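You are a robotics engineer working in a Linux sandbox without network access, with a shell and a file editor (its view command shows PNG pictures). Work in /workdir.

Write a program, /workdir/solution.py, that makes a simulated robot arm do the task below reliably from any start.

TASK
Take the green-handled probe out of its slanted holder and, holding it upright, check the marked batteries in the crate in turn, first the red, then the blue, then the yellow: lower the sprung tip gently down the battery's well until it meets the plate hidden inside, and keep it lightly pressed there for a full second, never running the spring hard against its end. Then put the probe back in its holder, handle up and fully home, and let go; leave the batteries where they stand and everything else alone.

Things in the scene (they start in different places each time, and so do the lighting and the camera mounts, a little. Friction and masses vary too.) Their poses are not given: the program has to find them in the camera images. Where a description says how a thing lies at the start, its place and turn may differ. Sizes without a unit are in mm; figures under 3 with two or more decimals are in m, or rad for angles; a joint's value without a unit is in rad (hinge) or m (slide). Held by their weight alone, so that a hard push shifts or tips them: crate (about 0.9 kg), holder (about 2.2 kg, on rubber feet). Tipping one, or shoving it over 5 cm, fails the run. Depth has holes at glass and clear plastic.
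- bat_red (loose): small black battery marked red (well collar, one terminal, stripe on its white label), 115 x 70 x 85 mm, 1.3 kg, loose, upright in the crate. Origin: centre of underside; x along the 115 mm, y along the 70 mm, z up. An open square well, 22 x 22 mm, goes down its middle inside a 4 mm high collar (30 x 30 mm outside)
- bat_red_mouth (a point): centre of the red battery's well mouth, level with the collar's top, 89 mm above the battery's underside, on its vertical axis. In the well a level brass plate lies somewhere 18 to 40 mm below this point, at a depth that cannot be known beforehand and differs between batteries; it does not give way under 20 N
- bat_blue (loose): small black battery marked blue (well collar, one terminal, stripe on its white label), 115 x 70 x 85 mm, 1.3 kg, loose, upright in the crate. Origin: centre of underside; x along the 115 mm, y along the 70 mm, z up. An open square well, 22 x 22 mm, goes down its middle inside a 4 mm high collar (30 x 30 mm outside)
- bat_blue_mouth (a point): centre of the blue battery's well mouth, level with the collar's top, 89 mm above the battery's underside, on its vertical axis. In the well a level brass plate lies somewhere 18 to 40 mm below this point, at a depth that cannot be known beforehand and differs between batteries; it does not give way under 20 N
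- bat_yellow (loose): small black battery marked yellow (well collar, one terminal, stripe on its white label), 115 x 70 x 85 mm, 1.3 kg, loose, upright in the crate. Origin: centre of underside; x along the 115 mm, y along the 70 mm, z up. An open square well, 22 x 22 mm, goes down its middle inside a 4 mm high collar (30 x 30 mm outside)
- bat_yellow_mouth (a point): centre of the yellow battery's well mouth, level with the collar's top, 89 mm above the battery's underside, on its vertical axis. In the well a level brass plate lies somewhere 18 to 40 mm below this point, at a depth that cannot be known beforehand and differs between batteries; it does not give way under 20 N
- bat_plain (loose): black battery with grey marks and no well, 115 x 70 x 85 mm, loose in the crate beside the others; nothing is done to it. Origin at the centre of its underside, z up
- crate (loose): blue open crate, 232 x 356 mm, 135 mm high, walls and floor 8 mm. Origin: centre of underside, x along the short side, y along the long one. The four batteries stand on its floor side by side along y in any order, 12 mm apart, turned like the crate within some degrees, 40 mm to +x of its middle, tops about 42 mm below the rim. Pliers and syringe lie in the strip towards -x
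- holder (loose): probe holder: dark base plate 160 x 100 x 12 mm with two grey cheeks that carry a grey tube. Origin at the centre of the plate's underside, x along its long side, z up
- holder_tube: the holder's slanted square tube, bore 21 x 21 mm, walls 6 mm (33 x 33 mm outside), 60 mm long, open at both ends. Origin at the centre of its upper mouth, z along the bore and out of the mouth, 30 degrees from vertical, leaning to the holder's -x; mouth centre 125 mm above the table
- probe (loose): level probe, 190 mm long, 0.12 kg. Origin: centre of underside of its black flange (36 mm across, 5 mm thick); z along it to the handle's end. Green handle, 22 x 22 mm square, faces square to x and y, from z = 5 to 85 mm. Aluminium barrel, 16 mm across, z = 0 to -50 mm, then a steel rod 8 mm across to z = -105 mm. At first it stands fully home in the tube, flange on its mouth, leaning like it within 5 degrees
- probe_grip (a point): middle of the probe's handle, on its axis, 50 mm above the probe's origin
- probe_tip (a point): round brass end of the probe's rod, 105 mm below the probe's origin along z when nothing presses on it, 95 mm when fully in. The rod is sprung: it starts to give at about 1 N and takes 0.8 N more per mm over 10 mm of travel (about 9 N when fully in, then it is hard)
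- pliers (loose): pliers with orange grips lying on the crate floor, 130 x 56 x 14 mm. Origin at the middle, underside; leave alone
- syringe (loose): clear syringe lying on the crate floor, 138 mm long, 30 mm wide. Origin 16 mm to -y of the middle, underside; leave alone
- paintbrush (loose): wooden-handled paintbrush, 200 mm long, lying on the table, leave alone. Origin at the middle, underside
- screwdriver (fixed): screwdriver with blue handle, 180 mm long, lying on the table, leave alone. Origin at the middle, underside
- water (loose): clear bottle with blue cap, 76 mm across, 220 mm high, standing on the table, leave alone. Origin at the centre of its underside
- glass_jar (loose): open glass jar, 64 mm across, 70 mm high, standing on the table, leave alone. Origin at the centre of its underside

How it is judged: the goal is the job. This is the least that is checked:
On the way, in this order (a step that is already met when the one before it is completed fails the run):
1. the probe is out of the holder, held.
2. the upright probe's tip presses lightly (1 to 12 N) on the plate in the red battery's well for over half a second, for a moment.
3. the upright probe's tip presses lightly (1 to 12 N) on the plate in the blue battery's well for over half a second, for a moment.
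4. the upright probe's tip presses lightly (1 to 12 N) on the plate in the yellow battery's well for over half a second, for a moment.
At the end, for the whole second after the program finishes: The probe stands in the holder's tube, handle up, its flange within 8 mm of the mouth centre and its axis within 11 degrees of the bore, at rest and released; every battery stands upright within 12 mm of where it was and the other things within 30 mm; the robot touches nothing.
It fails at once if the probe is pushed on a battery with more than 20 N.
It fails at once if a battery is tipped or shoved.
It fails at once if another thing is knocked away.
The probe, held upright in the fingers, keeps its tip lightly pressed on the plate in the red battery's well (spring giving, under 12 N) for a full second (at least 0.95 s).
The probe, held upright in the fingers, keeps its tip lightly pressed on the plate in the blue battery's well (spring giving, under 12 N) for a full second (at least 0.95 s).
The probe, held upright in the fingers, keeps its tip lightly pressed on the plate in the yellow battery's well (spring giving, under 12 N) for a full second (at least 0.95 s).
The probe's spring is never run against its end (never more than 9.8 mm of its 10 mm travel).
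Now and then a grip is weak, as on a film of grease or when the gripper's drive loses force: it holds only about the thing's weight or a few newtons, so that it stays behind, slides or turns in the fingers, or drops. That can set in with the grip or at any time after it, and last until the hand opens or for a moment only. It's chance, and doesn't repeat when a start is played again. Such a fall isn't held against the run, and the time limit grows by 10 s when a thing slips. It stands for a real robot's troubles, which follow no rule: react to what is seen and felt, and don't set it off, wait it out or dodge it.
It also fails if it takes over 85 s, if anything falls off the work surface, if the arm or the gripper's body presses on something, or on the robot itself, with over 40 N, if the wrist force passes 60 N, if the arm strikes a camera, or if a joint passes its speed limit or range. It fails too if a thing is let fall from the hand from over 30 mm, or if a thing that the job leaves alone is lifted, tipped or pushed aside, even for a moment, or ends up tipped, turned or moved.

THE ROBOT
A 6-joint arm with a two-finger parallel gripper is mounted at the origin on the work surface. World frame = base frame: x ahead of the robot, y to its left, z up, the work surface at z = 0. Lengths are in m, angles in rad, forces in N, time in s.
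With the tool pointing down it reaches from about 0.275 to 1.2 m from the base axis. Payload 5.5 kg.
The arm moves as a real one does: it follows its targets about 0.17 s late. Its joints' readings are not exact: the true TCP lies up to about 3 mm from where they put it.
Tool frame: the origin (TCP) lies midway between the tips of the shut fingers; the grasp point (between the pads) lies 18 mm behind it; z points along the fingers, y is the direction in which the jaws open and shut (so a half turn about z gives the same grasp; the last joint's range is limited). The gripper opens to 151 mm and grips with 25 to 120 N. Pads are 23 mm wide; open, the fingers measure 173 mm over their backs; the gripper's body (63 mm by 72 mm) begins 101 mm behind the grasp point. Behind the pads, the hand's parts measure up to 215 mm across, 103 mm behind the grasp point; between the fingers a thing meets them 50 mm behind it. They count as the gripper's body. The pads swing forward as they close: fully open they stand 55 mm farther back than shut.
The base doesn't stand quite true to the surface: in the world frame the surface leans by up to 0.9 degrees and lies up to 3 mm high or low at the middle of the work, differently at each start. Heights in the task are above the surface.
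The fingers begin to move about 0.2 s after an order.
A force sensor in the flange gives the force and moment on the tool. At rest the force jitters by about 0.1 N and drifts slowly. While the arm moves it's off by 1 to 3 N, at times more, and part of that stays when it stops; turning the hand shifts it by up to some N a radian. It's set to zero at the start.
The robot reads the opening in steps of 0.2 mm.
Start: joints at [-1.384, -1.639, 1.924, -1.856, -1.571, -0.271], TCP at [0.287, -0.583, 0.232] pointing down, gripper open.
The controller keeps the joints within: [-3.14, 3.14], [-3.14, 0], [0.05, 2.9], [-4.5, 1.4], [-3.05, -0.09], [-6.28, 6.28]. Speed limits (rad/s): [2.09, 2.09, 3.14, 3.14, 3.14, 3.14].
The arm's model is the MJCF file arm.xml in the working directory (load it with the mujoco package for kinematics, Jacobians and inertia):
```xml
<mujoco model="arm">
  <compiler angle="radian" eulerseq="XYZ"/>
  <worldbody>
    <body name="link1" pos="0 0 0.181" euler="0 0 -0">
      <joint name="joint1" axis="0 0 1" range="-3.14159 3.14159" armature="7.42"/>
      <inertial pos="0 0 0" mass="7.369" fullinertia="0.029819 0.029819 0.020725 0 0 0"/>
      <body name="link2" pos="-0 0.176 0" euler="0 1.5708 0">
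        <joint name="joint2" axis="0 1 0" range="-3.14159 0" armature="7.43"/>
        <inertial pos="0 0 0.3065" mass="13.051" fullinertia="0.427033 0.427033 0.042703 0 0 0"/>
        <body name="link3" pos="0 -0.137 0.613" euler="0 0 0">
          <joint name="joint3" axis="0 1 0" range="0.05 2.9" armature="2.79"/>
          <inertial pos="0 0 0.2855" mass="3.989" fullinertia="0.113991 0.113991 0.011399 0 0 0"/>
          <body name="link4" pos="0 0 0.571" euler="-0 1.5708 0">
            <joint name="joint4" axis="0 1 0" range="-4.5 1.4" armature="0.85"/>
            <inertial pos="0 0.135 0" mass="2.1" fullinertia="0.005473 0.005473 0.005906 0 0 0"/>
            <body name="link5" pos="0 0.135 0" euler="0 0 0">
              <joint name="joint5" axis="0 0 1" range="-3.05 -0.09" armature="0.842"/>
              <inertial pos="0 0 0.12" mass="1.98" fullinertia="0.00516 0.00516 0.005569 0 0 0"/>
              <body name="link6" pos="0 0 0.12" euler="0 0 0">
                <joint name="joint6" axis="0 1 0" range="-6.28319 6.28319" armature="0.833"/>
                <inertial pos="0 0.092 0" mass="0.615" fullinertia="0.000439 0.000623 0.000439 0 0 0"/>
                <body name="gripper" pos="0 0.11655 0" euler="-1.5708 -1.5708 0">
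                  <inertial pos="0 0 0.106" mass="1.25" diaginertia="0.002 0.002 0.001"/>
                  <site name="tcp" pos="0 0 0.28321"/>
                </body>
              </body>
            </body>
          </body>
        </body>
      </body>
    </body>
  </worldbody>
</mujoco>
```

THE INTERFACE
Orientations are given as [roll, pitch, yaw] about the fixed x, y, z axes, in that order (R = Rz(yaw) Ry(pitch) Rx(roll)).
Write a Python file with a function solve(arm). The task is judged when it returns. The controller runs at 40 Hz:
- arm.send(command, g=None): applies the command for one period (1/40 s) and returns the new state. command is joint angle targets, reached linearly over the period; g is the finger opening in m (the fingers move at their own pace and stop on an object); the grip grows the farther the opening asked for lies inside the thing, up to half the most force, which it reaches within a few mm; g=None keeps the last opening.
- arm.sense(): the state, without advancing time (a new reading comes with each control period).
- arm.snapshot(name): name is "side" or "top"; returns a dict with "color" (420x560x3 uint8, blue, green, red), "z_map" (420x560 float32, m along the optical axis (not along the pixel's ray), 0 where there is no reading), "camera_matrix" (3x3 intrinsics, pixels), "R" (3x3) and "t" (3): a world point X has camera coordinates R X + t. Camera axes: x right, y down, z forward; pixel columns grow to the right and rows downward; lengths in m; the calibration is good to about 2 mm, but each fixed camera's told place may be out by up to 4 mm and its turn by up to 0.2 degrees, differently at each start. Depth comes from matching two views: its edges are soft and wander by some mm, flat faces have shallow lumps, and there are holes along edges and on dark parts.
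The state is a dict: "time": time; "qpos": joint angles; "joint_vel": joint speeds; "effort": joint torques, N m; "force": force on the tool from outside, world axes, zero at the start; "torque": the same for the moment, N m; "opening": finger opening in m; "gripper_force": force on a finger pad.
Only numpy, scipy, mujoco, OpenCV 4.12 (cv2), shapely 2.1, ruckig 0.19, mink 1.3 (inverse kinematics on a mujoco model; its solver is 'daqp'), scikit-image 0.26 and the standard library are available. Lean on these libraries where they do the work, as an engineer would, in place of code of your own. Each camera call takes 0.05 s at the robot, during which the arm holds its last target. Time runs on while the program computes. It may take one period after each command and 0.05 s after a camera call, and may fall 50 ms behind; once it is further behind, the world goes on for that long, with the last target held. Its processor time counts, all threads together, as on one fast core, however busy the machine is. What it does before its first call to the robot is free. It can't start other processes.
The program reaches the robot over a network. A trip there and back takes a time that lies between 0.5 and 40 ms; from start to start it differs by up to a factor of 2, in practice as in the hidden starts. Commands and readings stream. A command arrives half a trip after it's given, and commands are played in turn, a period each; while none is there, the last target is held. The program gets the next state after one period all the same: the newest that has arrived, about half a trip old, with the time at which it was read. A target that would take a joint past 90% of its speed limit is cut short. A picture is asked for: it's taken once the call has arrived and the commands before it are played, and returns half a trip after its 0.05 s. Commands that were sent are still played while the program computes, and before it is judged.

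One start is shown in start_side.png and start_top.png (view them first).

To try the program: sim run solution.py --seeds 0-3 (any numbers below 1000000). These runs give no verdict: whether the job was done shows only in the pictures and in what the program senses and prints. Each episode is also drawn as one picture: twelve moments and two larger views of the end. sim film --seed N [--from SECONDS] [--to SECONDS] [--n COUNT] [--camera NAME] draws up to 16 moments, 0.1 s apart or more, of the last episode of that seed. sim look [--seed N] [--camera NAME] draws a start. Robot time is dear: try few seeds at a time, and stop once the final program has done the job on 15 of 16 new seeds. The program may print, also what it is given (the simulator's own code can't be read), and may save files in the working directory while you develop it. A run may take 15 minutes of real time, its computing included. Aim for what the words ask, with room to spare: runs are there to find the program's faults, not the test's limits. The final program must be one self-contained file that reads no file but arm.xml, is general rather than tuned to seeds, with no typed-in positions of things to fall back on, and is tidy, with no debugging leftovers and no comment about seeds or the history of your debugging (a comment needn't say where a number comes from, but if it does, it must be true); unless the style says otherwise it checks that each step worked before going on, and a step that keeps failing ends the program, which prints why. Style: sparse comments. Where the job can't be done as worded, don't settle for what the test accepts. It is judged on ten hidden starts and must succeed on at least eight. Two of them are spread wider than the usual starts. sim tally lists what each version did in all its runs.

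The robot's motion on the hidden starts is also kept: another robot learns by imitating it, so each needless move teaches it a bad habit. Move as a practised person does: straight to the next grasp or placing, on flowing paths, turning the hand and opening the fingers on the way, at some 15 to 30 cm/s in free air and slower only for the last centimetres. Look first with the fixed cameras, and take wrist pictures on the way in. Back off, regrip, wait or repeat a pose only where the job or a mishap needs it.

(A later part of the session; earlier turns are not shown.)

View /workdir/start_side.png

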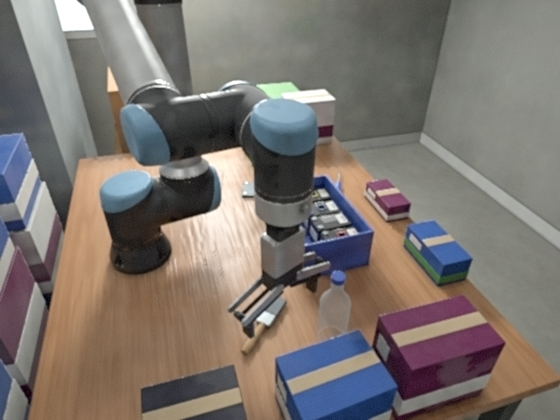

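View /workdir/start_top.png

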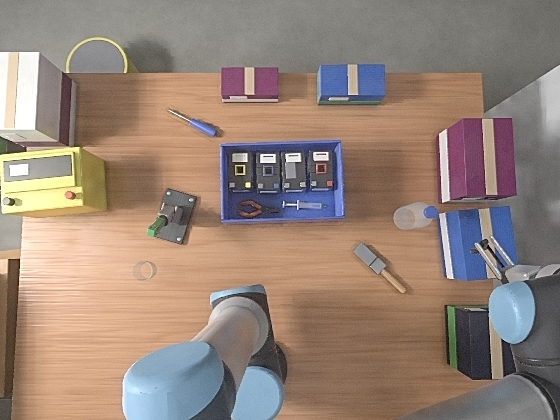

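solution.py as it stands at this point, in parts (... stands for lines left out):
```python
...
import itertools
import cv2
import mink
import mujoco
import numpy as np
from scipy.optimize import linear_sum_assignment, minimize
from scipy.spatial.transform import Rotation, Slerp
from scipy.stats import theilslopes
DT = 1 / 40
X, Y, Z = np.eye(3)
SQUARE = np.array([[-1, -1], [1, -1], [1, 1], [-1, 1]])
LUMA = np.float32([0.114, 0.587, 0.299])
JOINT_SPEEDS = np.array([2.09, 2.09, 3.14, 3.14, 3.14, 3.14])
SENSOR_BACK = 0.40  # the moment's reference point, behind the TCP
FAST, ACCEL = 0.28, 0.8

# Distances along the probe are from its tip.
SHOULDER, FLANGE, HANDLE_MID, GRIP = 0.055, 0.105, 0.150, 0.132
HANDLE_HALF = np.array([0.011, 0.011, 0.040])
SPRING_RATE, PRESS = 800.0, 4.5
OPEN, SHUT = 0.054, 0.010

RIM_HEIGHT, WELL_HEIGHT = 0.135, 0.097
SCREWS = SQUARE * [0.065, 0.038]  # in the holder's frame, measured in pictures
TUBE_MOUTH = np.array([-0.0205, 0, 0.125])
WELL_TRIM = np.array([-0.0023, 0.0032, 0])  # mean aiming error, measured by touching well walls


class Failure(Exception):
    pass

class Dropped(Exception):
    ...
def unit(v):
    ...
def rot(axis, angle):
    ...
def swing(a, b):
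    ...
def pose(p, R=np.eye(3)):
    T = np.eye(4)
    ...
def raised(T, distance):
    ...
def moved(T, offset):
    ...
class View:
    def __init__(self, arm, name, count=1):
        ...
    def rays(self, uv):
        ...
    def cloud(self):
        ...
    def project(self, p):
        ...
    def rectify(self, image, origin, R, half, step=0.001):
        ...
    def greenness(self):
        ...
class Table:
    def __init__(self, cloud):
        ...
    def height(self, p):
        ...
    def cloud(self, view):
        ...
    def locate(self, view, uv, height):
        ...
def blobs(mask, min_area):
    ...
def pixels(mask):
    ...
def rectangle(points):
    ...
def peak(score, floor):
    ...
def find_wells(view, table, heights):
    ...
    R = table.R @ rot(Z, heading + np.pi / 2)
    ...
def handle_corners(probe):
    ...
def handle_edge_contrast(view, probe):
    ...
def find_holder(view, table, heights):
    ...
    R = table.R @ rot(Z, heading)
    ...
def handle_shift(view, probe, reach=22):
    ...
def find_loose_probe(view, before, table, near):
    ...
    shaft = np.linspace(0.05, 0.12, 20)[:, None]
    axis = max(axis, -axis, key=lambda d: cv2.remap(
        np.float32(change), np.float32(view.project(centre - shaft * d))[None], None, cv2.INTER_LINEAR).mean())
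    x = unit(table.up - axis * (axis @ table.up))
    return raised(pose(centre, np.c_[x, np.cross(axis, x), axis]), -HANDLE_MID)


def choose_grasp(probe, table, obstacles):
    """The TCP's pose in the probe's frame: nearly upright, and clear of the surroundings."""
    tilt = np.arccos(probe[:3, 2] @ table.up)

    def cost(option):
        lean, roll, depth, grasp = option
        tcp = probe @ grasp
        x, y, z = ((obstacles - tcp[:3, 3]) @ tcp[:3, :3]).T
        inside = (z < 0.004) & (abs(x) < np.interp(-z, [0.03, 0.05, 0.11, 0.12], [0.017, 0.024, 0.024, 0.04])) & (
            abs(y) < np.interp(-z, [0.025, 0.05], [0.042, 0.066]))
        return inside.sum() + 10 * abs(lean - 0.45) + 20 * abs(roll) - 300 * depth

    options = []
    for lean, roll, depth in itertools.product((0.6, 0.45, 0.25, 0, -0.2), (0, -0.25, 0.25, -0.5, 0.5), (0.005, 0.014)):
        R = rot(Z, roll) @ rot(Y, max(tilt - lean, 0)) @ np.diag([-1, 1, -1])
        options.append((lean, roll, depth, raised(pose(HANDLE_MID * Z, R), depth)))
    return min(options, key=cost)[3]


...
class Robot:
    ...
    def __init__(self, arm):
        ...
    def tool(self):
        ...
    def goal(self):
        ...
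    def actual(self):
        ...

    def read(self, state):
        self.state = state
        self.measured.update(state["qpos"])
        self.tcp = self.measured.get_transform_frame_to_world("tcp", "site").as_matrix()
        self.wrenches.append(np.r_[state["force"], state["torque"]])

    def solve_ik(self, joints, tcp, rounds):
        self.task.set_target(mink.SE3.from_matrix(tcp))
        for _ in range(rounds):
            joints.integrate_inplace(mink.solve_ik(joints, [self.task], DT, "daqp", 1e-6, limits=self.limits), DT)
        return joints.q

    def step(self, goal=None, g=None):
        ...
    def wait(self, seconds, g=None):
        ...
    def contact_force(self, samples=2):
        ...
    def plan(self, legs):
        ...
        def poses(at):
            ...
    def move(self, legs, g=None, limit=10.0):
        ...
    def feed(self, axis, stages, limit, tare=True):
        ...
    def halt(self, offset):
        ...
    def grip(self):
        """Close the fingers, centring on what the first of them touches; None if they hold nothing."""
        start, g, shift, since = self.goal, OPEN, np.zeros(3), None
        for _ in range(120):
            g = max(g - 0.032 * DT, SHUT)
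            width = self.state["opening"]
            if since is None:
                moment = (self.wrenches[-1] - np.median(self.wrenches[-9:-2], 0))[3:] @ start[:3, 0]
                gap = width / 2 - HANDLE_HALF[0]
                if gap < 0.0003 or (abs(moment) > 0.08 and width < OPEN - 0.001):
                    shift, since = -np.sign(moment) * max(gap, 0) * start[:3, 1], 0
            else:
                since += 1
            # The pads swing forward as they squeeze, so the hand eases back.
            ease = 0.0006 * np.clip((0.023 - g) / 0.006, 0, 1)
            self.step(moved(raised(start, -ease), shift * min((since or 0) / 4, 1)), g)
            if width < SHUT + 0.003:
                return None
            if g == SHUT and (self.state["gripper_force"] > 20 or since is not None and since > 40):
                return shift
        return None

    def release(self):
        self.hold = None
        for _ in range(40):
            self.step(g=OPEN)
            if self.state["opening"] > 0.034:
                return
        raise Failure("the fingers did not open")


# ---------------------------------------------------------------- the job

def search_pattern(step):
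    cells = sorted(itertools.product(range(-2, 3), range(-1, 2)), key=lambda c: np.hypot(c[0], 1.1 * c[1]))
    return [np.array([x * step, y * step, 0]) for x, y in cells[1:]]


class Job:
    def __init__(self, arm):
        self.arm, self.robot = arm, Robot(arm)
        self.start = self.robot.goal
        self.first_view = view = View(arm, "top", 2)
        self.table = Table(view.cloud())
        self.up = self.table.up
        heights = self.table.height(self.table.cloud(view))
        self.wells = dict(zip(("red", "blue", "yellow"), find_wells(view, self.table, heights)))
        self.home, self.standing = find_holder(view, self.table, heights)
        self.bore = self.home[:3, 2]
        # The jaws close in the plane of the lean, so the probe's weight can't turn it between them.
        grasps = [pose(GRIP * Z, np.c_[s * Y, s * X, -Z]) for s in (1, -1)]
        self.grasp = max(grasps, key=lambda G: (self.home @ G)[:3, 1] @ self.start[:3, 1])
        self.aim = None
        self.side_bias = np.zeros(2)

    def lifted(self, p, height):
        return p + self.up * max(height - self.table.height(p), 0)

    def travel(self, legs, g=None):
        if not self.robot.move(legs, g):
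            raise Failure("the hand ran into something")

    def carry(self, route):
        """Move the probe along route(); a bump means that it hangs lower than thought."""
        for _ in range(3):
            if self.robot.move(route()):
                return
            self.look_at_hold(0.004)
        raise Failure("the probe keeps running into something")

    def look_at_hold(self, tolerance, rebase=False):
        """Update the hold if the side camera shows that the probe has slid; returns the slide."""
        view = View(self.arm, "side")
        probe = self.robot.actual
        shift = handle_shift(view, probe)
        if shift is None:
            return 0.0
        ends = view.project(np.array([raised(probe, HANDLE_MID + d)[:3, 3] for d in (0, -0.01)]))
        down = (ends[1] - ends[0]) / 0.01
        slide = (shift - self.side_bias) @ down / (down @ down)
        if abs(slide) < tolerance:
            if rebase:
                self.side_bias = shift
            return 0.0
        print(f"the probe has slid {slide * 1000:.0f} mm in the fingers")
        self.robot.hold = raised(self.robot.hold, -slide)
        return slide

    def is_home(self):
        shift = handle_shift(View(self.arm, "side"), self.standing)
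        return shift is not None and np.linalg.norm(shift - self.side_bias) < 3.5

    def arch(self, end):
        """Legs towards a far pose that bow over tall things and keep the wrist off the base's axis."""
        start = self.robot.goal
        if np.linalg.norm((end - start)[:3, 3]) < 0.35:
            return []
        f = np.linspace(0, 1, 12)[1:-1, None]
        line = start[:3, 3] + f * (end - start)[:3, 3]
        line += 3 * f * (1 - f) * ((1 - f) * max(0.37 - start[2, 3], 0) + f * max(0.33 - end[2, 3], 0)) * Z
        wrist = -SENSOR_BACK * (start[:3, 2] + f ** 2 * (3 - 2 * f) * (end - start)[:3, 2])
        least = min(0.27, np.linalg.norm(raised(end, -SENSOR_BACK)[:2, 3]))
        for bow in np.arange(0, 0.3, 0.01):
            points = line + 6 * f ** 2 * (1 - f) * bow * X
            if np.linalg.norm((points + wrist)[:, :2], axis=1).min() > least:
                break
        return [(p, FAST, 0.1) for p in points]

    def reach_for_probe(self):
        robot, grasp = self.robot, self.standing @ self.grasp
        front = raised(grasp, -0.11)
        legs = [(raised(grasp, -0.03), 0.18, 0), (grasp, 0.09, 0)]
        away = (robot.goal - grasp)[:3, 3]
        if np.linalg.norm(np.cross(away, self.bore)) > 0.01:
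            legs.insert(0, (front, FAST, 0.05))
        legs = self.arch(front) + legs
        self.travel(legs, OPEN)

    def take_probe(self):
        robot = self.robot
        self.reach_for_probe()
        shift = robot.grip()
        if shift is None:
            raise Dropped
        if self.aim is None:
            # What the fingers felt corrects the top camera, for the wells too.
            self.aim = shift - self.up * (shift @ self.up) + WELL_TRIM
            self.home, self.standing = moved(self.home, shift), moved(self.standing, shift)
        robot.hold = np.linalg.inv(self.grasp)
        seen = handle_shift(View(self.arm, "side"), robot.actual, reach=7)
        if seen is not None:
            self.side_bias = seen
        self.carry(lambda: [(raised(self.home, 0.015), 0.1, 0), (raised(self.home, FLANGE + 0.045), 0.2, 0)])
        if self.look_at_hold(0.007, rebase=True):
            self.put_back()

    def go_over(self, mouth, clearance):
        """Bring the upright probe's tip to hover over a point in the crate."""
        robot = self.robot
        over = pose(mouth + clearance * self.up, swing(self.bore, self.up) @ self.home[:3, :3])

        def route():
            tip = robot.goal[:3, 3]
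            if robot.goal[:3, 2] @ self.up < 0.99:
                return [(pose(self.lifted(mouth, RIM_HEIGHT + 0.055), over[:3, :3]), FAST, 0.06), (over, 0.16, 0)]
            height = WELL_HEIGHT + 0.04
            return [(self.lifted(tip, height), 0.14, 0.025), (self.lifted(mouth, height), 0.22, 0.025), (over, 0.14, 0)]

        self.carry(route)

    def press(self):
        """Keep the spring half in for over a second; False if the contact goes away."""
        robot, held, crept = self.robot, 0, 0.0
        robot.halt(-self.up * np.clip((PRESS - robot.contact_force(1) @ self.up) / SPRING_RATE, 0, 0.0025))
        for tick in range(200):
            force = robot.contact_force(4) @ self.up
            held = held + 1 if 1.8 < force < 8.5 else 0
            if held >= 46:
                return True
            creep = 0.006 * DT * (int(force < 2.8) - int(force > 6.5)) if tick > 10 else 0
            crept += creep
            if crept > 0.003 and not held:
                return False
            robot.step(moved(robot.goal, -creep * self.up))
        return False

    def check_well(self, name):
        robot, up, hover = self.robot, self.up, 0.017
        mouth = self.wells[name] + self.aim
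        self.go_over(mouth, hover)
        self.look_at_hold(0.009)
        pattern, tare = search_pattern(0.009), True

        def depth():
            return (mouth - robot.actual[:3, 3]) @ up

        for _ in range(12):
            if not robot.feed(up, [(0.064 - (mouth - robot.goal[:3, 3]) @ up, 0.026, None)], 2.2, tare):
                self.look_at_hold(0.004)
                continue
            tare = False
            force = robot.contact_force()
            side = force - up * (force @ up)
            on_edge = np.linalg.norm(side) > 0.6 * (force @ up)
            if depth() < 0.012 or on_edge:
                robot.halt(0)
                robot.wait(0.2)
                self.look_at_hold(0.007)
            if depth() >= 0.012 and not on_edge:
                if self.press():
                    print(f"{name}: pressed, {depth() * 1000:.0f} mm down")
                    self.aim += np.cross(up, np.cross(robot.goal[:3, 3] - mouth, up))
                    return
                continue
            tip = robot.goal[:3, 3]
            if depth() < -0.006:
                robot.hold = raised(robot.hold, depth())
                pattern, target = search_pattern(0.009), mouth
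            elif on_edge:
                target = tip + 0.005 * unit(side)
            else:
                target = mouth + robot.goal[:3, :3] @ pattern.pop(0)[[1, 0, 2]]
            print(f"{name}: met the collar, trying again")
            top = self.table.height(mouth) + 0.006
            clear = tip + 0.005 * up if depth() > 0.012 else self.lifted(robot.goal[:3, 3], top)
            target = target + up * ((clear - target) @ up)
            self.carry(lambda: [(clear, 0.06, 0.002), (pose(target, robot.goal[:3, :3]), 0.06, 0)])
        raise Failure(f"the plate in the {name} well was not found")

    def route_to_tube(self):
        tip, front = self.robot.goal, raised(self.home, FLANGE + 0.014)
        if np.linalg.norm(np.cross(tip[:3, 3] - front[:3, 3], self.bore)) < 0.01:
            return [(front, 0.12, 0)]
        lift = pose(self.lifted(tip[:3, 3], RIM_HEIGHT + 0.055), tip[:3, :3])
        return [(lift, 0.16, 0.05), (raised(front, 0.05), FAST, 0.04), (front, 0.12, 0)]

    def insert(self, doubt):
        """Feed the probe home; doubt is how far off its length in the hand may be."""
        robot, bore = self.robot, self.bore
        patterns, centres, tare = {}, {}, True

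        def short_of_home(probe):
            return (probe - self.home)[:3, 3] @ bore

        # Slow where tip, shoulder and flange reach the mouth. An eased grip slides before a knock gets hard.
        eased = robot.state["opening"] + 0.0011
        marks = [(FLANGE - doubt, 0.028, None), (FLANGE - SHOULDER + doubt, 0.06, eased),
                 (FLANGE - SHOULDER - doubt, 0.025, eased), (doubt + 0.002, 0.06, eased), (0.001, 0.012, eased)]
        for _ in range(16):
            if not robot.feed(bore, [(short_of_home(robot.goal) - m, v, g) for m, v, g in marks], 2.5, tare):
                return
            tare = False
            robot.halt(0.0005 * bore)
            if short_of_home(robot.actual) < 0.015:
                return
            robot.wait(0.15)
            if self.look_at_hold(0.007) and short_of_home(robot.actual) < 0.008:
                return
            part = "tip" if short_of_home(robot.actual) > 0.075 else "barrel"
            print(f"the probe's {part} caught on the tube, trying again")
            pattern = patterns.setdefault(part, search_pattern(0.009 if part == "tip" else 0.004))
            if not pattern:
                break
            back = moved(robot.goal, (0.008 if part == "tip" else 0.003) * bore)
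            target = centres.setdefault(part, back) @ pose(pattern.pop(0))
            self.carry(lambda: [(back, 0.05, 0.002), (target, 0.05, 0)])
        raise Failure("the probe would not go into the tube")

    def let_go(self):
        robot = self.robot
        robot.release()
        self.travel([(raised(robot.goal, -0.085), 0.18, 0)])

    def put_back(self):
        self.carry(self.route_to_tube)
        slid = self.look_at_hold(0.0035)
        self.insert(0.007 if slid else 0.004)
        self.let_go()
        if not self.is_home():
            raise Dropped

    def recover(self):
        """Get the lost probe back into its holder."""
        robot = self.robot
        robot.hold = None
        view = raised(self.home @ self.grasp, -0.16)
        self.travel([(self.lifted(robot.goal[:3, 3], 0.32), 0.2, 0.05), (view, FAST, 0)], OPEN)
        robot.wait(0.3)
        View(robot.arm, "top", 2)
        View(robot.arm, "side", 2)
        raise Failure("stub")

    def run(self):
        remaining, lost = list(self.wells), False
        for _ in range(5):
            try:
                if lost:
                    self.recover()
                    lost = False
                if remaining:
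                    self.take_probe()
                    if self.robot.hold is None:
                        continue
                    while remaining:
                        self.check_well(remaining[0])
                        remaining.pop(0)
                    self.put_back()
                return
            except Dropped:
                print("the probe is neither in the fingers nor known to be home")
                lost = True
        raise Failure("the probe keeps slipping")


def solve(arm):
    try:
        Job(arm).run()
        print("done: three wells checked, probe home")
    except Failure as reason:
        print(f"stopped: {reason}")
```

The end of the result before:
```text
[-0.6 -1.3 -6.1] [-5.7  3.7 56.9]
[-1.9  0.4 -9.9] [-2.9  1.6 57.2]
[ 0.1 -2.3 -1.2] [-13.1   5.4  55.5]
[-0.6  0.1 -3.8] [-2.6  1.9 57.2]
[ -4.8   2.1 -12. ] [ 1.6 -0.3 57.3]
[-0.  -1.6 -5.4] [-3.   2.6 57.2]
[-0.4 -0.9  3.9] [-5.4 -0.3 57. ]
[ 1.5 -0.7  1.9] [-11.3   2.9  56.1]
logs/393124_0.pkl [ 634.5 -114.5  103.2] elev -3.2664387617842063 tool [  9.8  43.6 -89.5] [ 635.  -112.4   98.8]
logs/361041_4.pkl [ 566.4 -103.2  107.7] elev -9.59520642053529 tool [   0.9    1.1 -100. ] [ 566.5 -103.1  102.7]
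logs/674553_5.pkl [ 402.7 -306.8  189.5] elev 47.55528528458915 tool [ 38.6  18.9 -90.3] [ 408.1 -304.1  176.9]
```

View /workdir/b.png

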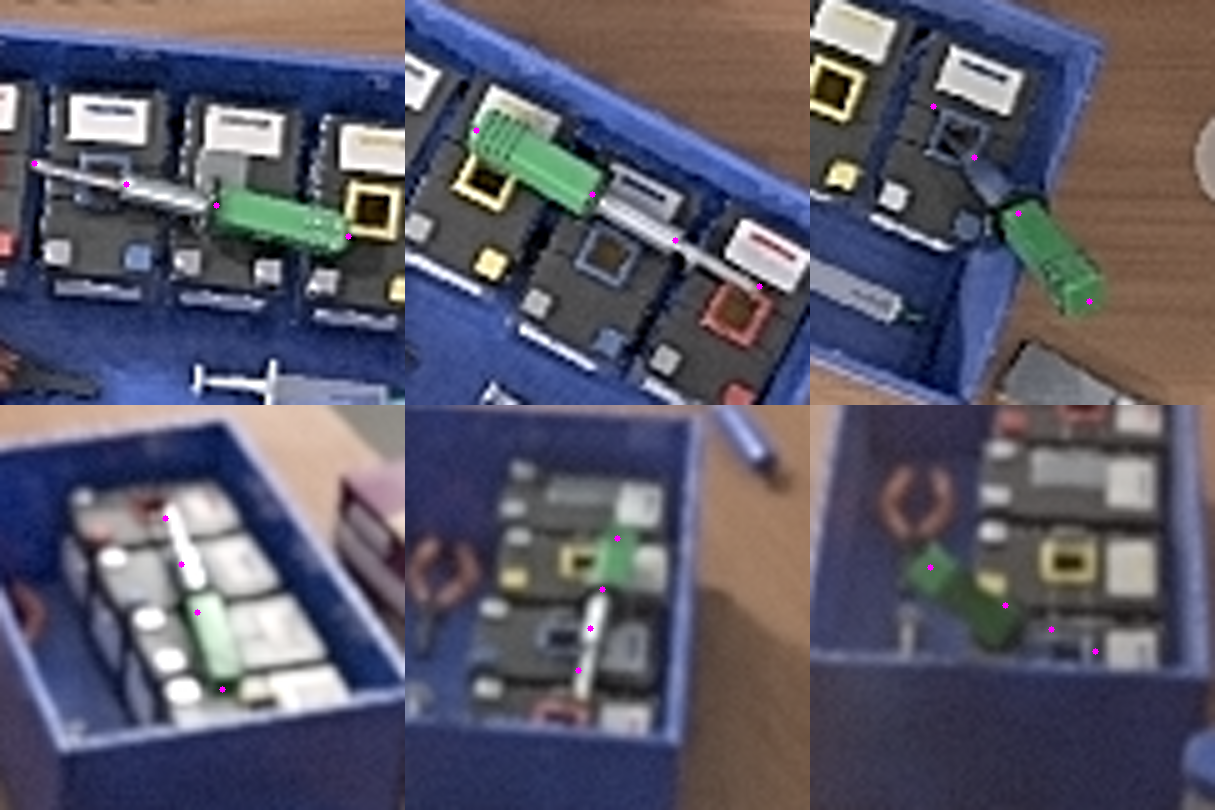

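```bash
cd /workdir; python - <<'E'
s=open('solution.py').read()
s=s.replace('''def choose_grasp(''','''def fit_turn(view, before, probe, bias):
    """The probe's pose, refitted for a turn and a shift of its handle across the jaws."""
    change = cv2.GaussianBlur(np.sqrt(np.linalg.norm(view.color - before.color, axis=2)), (0, 0), 0.5)
    options = np.array([probe @ pose([x, 0, HANDLE_MID], rot(Y, turn)) @ pose(-HANDLE_MID * Z)
                        for turn in np.radians(np.arange(-20, 20.1, 1)) for x in np.arange(-0.009, 0.01, 0.0015)])

    def ridge(image, start, end, width):
        along = np.linspace(start, end, 20)[:, None]
        left, middle, right = (cv2.remap(image, np.float32(bias + view.project(
            options[:, None, :3, 3] + along * options[:, None, :3, 2] + x * options[:, None, :3, 0])),
            None, cv2.INTER_LINEAR) for x in (-width, 0, width))
        return (middle - np.maximum(left, right)).mean(1)

    return options[np.argmax(ridge(change, 0.005, SHOULDER, 0.01) + ridge(change, SHOULDER, FLANGE - 0.01, 0.014)
                             + 4 * ridge(view.greenness(), FLANGE + 0.01, FLANGE + 0.08, 0.014))]


def choose_grasp(''')
s=s.replace('''    def solve_ik(self''','''    def pictured(self):
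        """Where the carried frame is in a picture just taken, a moment after the last reading."""
        self.trial.update(self.state["qpos"] + 0.03 * self.state["joint_vel"])
        return self.trial.get_transform_frame_to_world("tcp", "site").as_matrix() @ self.tool

    def solve_ik(self''')
s=s.replace('''    def release(self):''','''    def eased_opening(self, force):
        width, squeeze = self.state["opening"], self.state["gripper_force"]
        return width + (2 * HANDLE_HALF[0] - width) * (1 - force / squeeze) if squeeze > force else None

    def release(self):''')
a=s.index("def search_pattern"); b=s.index("def solve(arm)")
s=s[:a]+'''class Job:
    def __init__(self, arm):
        self.arm, self.robot = arm, Robot(arm)
        self.start = self.robot.goal
        self.first_view = view = View(arm, "top", 2)
        self.table = Table(view.cloud())
        self.up = self.table.up
        heights = self.table.height(self.table.cloud(view))
        self.wells = dict(zip(("red", "blue", "yellow"), find_wells(view, self.table, heights)))
        self.home, self.standing = find_holder(view, self.table, heights)
        self.bore = self.home[:3, 2]
        # The jaws close in the plane of the lean, so the probe's weight can't turn it between them.
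        grasps = [pose(GRIP * Z, np.c_[s * Y, s * X, -Z]) for s in (1, -1)]
        self.grasp = max(grasps, key=lambda G: (self.home @ G)[:3, 1] @ self.start[:3, 1])
        self.top_bias, self.side_bias, self.aim = None, np.zeros(2), WELL_TRIM
        self.slid = self.rescued = False

    def lifted(self, p, height):
        return p + self.up * max(height - self.table.height(p), 0)

    def arch(self, end):
        """Legs towards a far pose that bow over tall things and keep the wrist off the base's axis."""
        start = self.robot.goal
        if np.linalg.norm((end - start)[:3, 3]) < 0.35:
            return []
        f = np.linspace(0, 1, 12)[1:-1, None]
        line = start[:3, 3] + f * (end - start)[:3, 3]
        line += 3 * f * (1 - f) * ((1 - f) * max(0.37 - start[2, 3], 0) + f * max(0.33 - end[2, 3], 0)) * Z
        wrist = -SENSOR_BACK * (start[:3, 2] + f ** 2 * (3 - 2 * f) * (end - start)[:3, 2])
        least = min(0.27, np.linalg.norm(raised(end, -SENSOR_BACK)[:2, 3]))
        for bow in np.arange(0, 0.3, 0.01):
            points = line + 6 * f ** 2 * (1 - f) * bow * X
            if np.linalg.norm((points + wrist)[:, :2], axis=1).min() > least:
                break
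        return [(p, FAST, 0.1) for p in points]

    def travel(self, legs, g=None):
        if not self.robot.move(legs, g):
            raise Failure("the hand ran into something")

    def carry(self, route):
        """Move the probe along route(); after a bump, see whether it hangs lower than thought."""
        for _ in range(3):
            if self.robot.move(route()):
                return
            self.look_at_hold()
        raise Failure("the probe keeps running into something")

    def search_pattern(self, step):
        """Offsets to try, first across the jaws, where the probe is free to turn."""
        jaws = self.robot.tcp_goal[:3, 1]
        across = np.cross(jaws, self.robot.goal[:3, 2])
        cells = sorted(itertools.product(range(-2, 3), range(-1, 2)), key=lambda c: np.hypot(c[0], 1.1 * c[1]))
        return [step * (i * across + j * jaws) for i, j in cells[1:]]

    def look_at_hold(self):
        """Correct the hold if the side camera shows that the probe has slid in the fingers."""
        if self.rescued:
            return
        view, probe = View(self.arm, "side"), self.robot.pictured()
        shift = handle_shift(view, probe)
        if shift is None:
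            return
        ends = view.project(np.array([raised(probe, HANDLE_MID + d)[:3, 3] for d in (0, -0.01)]))
        down = (ends[1] - ends[0]) / 0.01
        slide = (shift - self.side_bias) @ down / (down @ down)
        if abs(slide) > (0.004 if self.slid else 0.009):
            print(f"the probe has slid {slide * 1000:.0f} mm in the fingers")
            self.robot.hold, self.slid = raised(self.robot.hold, -slide), True

    def is_home(self):
        shift = handle_shift(View(self.arm, "side"), self.standing)
        return shift is not None and np.linalg.norm(shift - self.side_bias) < 3.5

    def close_on_probe(self):
        """Grip firmly, opening again if the grip is weak; returns how far the hand moved to centre."""
        robot, total = self.robot, np.zeros(3)
        for _ in range(3):
            shift = robot.grip()
            if shift is None:
                raise Dropped
            total += shift
            if robot.state["gripper_force"] > FIRM:
                return total
            print("the grip is weak, gripping again")
            robot.release()
            robot.wait(0.3)
        raise Failure("the gripper does not grip firmly")

    def take_probe(self):
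        """Draw the probe from the tube; False if it slipped and was put back for a new grip."""
        robot, grasp = self.robot, self.standing @ self.grasp
        legs = [(raised(grasp, -0.03), 0.18, 0), (grasp, 0.1, 0)]
        if np.linalg.norm(np.cross((robot.goal - grasp)[:3, 3], self.bore)) > 0.01:
            front = raised(grasp, -0.11)
            legs = self.arch(front) + [(front, FAST, 0.05)] + legs
        self.travel(legs, OPEN)
        shift = self.close_on_probe()
        robot.hold, self.slid, self.rescued = np.linalg.inv(self.grasp), False, False
        if self.top_bias is None:
            # What the fingers felt corrects the top camera; the handle in them corrects the side camera.
            self.top_bias = shift - self.up * (shift @ self.up)
            self.home, self.standing = moved(self.home, shift), moved(self.standing, shift)
            seen = handle_shift(View(self.arm, "side"), robot.pictured(), reach=7)
            self.side_bias = self.side_bias if seen is None else seen
        self.carry(lambda: [(raised(self.home, 0.015), 0.1, 0), (raised(self.home, FLANGE + 0.045), 0.2, 0)])
        self.look_at_hold()
        if self.slid or robot.state["gripper_force"] < FIRM:
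            self.put_back()
            return False
        return True

    def route_to_well(self, mouth):
        tip, upright = self.robot.goal, swing(self.bore, self.up) @ self.home[:3, :3]
        hover = pose(mouth + 0.017 * self.up, upright)
        if tip[:3, 2] @ self.up < 0.999:
            return [(pose(self.lifted(mouth, OVER_RIM), upright), FAST, 0.06), (hover, 0.16, 0)]
        return [(self.lifted(tip[:3, 3], OVER_WELLS), 0.14, 0.025), (self.lifted(mouth, OVER_WELLS), 0.22, 0.025),
                (hover, 0.14, 0)]

    def press(self):
        """Keep the spring about half in for over a second; False if the contact goes away."""
        robot, held, crept = self.robot, 0, 0.0
        robot.halt(-self.up * np.clip((PRESS - robot.contact_force(1) @ self.up) / SPRING_RATE, 0, 0.0025))
        for tick in range(200):
            force = robot.contact_force(4) @ self.up
            held = held + 1 if 1.8 < force < 8.5 else 0
            if held >= 46:
                return True
            creep = 0.006 * DT * (int(force < 2.8) - int(force > 6.5)) if tick > 10 else 0
            crept += creep
            if crept > 0.003 and not held:
                return False
            robot.step(moved(robot.goal, -creep * self.up))
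        return False

    def check_well(self, name):
        robot, up = self.robot, self.up
        mouth = self.wells[name] + self.top_bias + self.aim
        self.carry(lambda: self.route_to_well(mouth))
        self.look_at_hold()
        pattern = self.search_pattern(0.009)

        def depth(probe):
            return (mouth - probe[:3, 3]) @ up

        for attempt in range(14):
            if not robot.feed(up, [(0.066 - depth(robot.goal), 0.026, None)], 2.2, tare=attempt == 0):
                self.look_at_hold()
                continue
            force = robot.contact_force()
            side = force - up * (force @ up)
            on_edge = np.linalg.norm(side) > 0.6 * (force @ up)
            if on_edge or depth(robot.actual) < 0.012:
                robot.halt(0)
                robot.wait(0.2)
                self.look_at_hold()
            inside, tip = depth(robot.actual) >= 0.012, robot.goal[:3, 3]
            if inside and not on_edge:
                if self.press():
                    print(f"{name}: pressed {depth(robot.actual) * 1000:.0f} mm down")
                    self.aim = self.aim + tip - mouth + up * ((mouth - tip) @ up)
                    return
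                continue
            print(f"{name}: met the {'edge' if on_edge else 'top'} of the well, trying again")
            if depth(robot.actual) < -0.007:
                # Nothing here is above the collar, so the probe must hang lower than thought.
                robot.hold, self.slid = raised(robot.hold, depth(robot.actual)), True
                pattern, target = self.search_pattern(0.009), mouth
            else:
                target = tip + 0.005 * unit(side) if on_edge else mouth + pattern.pop(0)
            clear = robot.goal[:3, 3] + up * (0.005 if inside else max(depth(robot.goal), 0) + 0.008)
            target = pose(target + up * ((clear - target) @ up), robot.goal[:3, :3])
            self.carry(lambda: [(clear, 0.06, 0.002), (target, 0.06, 0)])
        raise Failure(f"the plate in the {name} well was not found")

    def route_to_tube(self):
        tip, front = self.robot.goal, raised(self.home, FLANGE + 0.014)
        if np.linalg.norm(np.cross((tip - front)[:3, 3], self.bore)) < 0.04:
            return [(front, 0.12, 0)]
        lift = pose(self.lifted(tip[:3, 3], OVER_RIM), tip[:3, :3])
        return [(lift, 0.16, 0.05), (raised(front, 0.05), FAST, 0.04), (front, 0.12, 0)]

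    def insert(self):
        robot, bore, searches = self.robot, self.bore, {}

        def short_of_home(probe):
            return (probe - self.home)[:3, 3] @ bore

        # Slow where tip, shoulder and flange reach the mouth. An eased grip slides before a knock gets hard.
        eased = robot.eased_opening(12.0)
        for attempt in range(18):
            doubt, quick = (0.012, 0.03) if self.slid or self.rescued else (0.004, 0.06)
            marks = [(FLANGE - doubt, 0.028, None), (FLANGE - SHOULDER + doubt, quick, eased),
                     (FLANGE - SHOULDER - doubt, quick / 2, eased), (doubt + 0.002, quick, eased), (0.001, 0.012, eased)]
            stages = [(short_of_home(robot.goal) - mark, speed, g) for mark, speed, g in marks]
            if not robot.feed(bore, stages, 2.5, tare=attempt == 0):
                return
            robot.halt(0.001 * bore)
            if short_of_home(robot.actual) < 0.02:
                return
            robot.wait(0.15)
            self.look_at_hold()
            if short_of_home(robot.actual) < 0.012:
                return
            part, step = ("tip", 0.009) if short_of_home(robot.actual) > 0.075 else ("barrel", 0.004)
            print(f"the probe's {part} caught on the tube, trying again")
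            back = moved(robot.goal, 0.6 * step * bore)
            centre, pattern = searches.setdefault(part, (back, self.search_pattern(step)))
            if not pattern:
                break
            target = moved(centre, pattern.pop(0) + bore * (short_of_home(back) - short_of_home(centre)))
            self.carry(lambda: [(back, 0.05, 0.002), (target, 0.05, 0)])
        raise Failure("the probe would not go into the tube")

    def put_back(self):
        robot = self.robot
        self.carry(self.route_to_tube)
        self.look_at_hold()
        self.insert()
        robot.release()
        self.travel([(raised(robot.goal, -0.085), 0.18, 0)])
        if not self.is_home():
            raise Dropped

    def look_from(self, place):
        """Take the empty hand to a place where it hides little from the cameras."""
        here = self.robot.goal
        if np.linalg.norm((here - place)[:3, 3]) > 0.2 and here[2, 3] < 0.29:
            self.travel([(pose(self.lifted(here[:3, 3], 0.3), here[:3, :3]), 0.2, 0)], OPEN)
        self.travel(self.arch(place) + [(place, FAST, 0)], OPEN)
        self.robot.wait(0.25)

    def recover(self):
        """Get a lost probe back into its holder."""
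        robot, table = self.robot, self.table
        robot.hold = None
        for place in (raised(self.home @ self.grasp, -0.16), moved(self.start, 0.08 * Z)):
            self.look_from(place)
            if self.is_home():
                return
            backdrop = View(self.arm, "side")
            probe = find_loose_probe(View(self.arm, "top", 2), self.first_view, table, raised(self.home, HANDLE_MID)[:3, 3])
            if probe is not None:
                break
        else:
            raise Failure("the probe is nowhere to be seen")
        handle = raised(probe, HANDLE_MID)[:3, 3]
        if np.linalg.norm(handle - raised(self.home, HANDLE_MID)[:3, 3]) < 0.014 and probe[:3, 2] @ self.bore > 0.95:
            return

        scene = table.cloud(self.first_view).reshape(-1, 3)
        scene = scene[(np.linalg.norm(scene - handle, axis=1) < 0.2) & (table.height(scene) < 0.25) & (
            np.linalg.norm(scene - raised(self.home, HANDLE_MID + 0.01)[:3, 3], axis=1) > 0.055)]
        grasp = choose_grasp(probe, table, scene)
        probe = moved(probe, 0 if self.top_bias is None else self.top_bias)
        if (probe @ grasp)[:3, 1] @ robot.goal[:3, 1] < 0:
            grasp = grasp @ pose(np.zeros(3), rot(Z, np.pi))
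        tcp = probe @ grasp
        front = raised(tcp, -max(0.08, 0.22 - table.height(tcp[:3, 3])))
        self.travel(self.arch(front) + [(front, FAST, 0.04), (raised(tcp, -0.025), 0.12, 0)], OPEN)
        if robot.feed(-tcp[:3, 2], [(0.012, 0.03, None), (0.025, 0.012, None)], 3.0):
            robot.halt(-0.005 * tcp[:3, 2])
            robot.wait(0.2)
        probe = moved(probe, self.close_on_probe())
        robot.hold, self.rescued = np.linalg.inv(robot.goal) @ probe, True

        steep = probe[:3, 2] @ self.up > 0.45
        out = raised(probe, 0.07 if steep else 0)
        front = raised(self.home, FLANGE + 0.04)
        self.travel([(out, 0.1, 0.02), (pose(self.lifted(out[:3, 3], 0.24), out[:3, :3]), 0.15, 0.04), (front, FAST, 0)])
        robot.wait(0.25)
        seen = fit_turn(View(self.arm, "side", 2), backdrop, robot.actual, self.side_bias)
        robot.hold = np.linalg.inv(robot.tcp) @ seen
        self.travel([(front, 0.1, 0)])
        self.put_back()

    def run(self):
        remaining, lost = list(self.wells), False
        for _ in range(6):
            try:
                if lost:
                    self.recover()
                    lost = False
                if remaining:
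                    if not self.take_probe():
                        continue
                    while remaining:
                        self.check_well(remaining[0])
                        remaining.pop(0)
                    self.put_back()
                return
            except Dropped:
                print("lost track of the probe, looking for it")
                lost = True
        raise Failure("the probe keeps slipping")


'''+s[b:]
s=s.replace("OPEN, SHUT = 0.054, 0.010\n","OPEN, SHUT, FIRM = 0.054, 0.010, 20.0\n").replace('self.state["gripper_force"] > 20 or since is not None and since > 40','self.state["gripper_force"] > FIRM or (since or 0) > 45')
s=s.replace("RIM_HEIGHT, WELL_HEIGHT = 0.135, 0.097\n","RIM_HEIGHT, WELL_HEIGHT = 0.135, 0.097\nOVER_RIM, OVER_WELLS = RIM_HEIGHT + 0.055, WELL_HEIGHT + 0.04\n")
open('solution.py','w').write(s)
E
sed -i "s/'insert','let_go','recover'/'insert','recover'/" harness.txt
cat > drop.txt <<'E'
def _setup(w):
    def f(s,t,g):
        if 't0' not in s.meta:
            rng=np.random.default_rng(int(abs(s.shots[0][2]['t'][0])*1e7)); s.meta['t0']=t0=rng.uniform(*WINDOW); print('drop at',t0+s.t_grip)
        return .03 if s.meta['t0']<t<s.meta['t0']+.5 else g
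    w.fault=f
E
mv logs/* old/; (cat solution.py harness.txt drop.txt; echo "WINDOW=(1.2,3.8)") > dev.py; sim run dev.py --seeds 11-14
```

```text
seed 11: ran (60.34 s, 0.12 s of it while the program computed)
  peaks (forces smoothed over 0.04 s; joint_speed as a share of its limit): {'wrist_N': 6.04, 'joint_speed': 0.56}
  printed:
    drop at 8.300522772099107
    lost track of the probe, looking for it
    red: pressed 38 mm down
    blue: pressed 33 mm down
    yellow: pressed 27 mm down
    done: three wells checked, probe home
    logs/221791_0.pkl
seed 12: ran (69.98 s, 0.06 s of it while the program computed)
  peaks (forces smoothed over 0.04 s; joint_speed as a share of its limit): {'wrist_N': 25.6, 'joint_speed': 0.56}
  printed:
    drop at 9.421275889658347
    lost track of the probe, looking for it
    the probe's barrel caught on the tube, trying again
    the probe's barrel caught on the tube, trying again
    the probe's barrel caught on the tube, trying again
    the probe's barrel caught on the tube, trying again
    the probe's barrel caught on the tube, trying again
    the probe's barrel caught on the tube, trying again
    the probe's barrel caught on the tube, trying again
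    red: pressed 43 mm down
    blue: pressed 32 mm down
    yellow: pressed 39 mm down
    done: three wells checked, probe home
    logs/495285_1.pkl
seed 13: ran (65.25 s, 0.07 s of it while the program computed)
  peaks (forces smoothed over 0.04 s; joint_speed as a share of its limit): {'wrist_N': 20.85, 'joint_speed': 0.57}
  printed:
    drop at 9.886911824328662
    the probe has slid 67 mm in the fingers
    lost track of the probe, looking for it
    the probe's barrel caught on the tube, trying again
    the probe's barrel caught on the tube, trying again
    the probe's barrel caught on the tube, trying again
    red: pressed 35 mm down
    blue: pressed 37 mm down
    yellow: pressed 27 mm down
    done: three wells checked, probe home
    logs/316329_2.pkl
seed 14: ran (96.19 s, 0.05 s of it while the program computed)
  peaks (forces smoothed over 0.04 s; joint_speed as a share of its limit): {'wrist_N': 13.78, 'joint_speed': 0.56}
  printed:
    drop at 7.505714734435434
    lost track of the probe, looking for it
    the probe's tip caught on the tube, trying again
    the probe's tip caught on the tube, trying again
    the probe's tip caught on the tube, trying again
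    the probe's barrel caught on the tube, trying again
    the probe's barrel caught on the tube, trying again
    the probe's barrel caught on the tube, trying again
    the probe's barrel caught on the tube, trying again
    the probe's barrel caught on the tube, trying again
    the probe's barrel caught on the tube, trying again
    the probe's barrel caught on the tube, trying again
    the probe's barrel caught on the tube, trying again
    the probe's barrel caught on the tube, trying again
    the probe's barrel caught on the tube, trying again
    the probe's barrel caught on the tube, trying again
    lost track of the probe, looking for it
    the probe's barrel caught on the tube, trying again
    the probe's barrel caught on the tube, trying again
    the probe's barrel caught on the tube, trying again
    lost track of the probe, looking for it
    red: pressed 23 mm down
    blue: pressed 38 mm down
    yellow: pressed 39 mm down
    done: three wells checked, probe home
    logs/561187_3.pkl
seed 11 drawn, picture: /workdir/pics/film_33_11.png
seed 12 drawn, picture: /workdir/pics/film_33_12.png
seed 13 drawn, picture: /workdir/pics/film_33_13.png
seed 14 drawn, picture: /workdir/pics/film_33_14.png
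4 run
```

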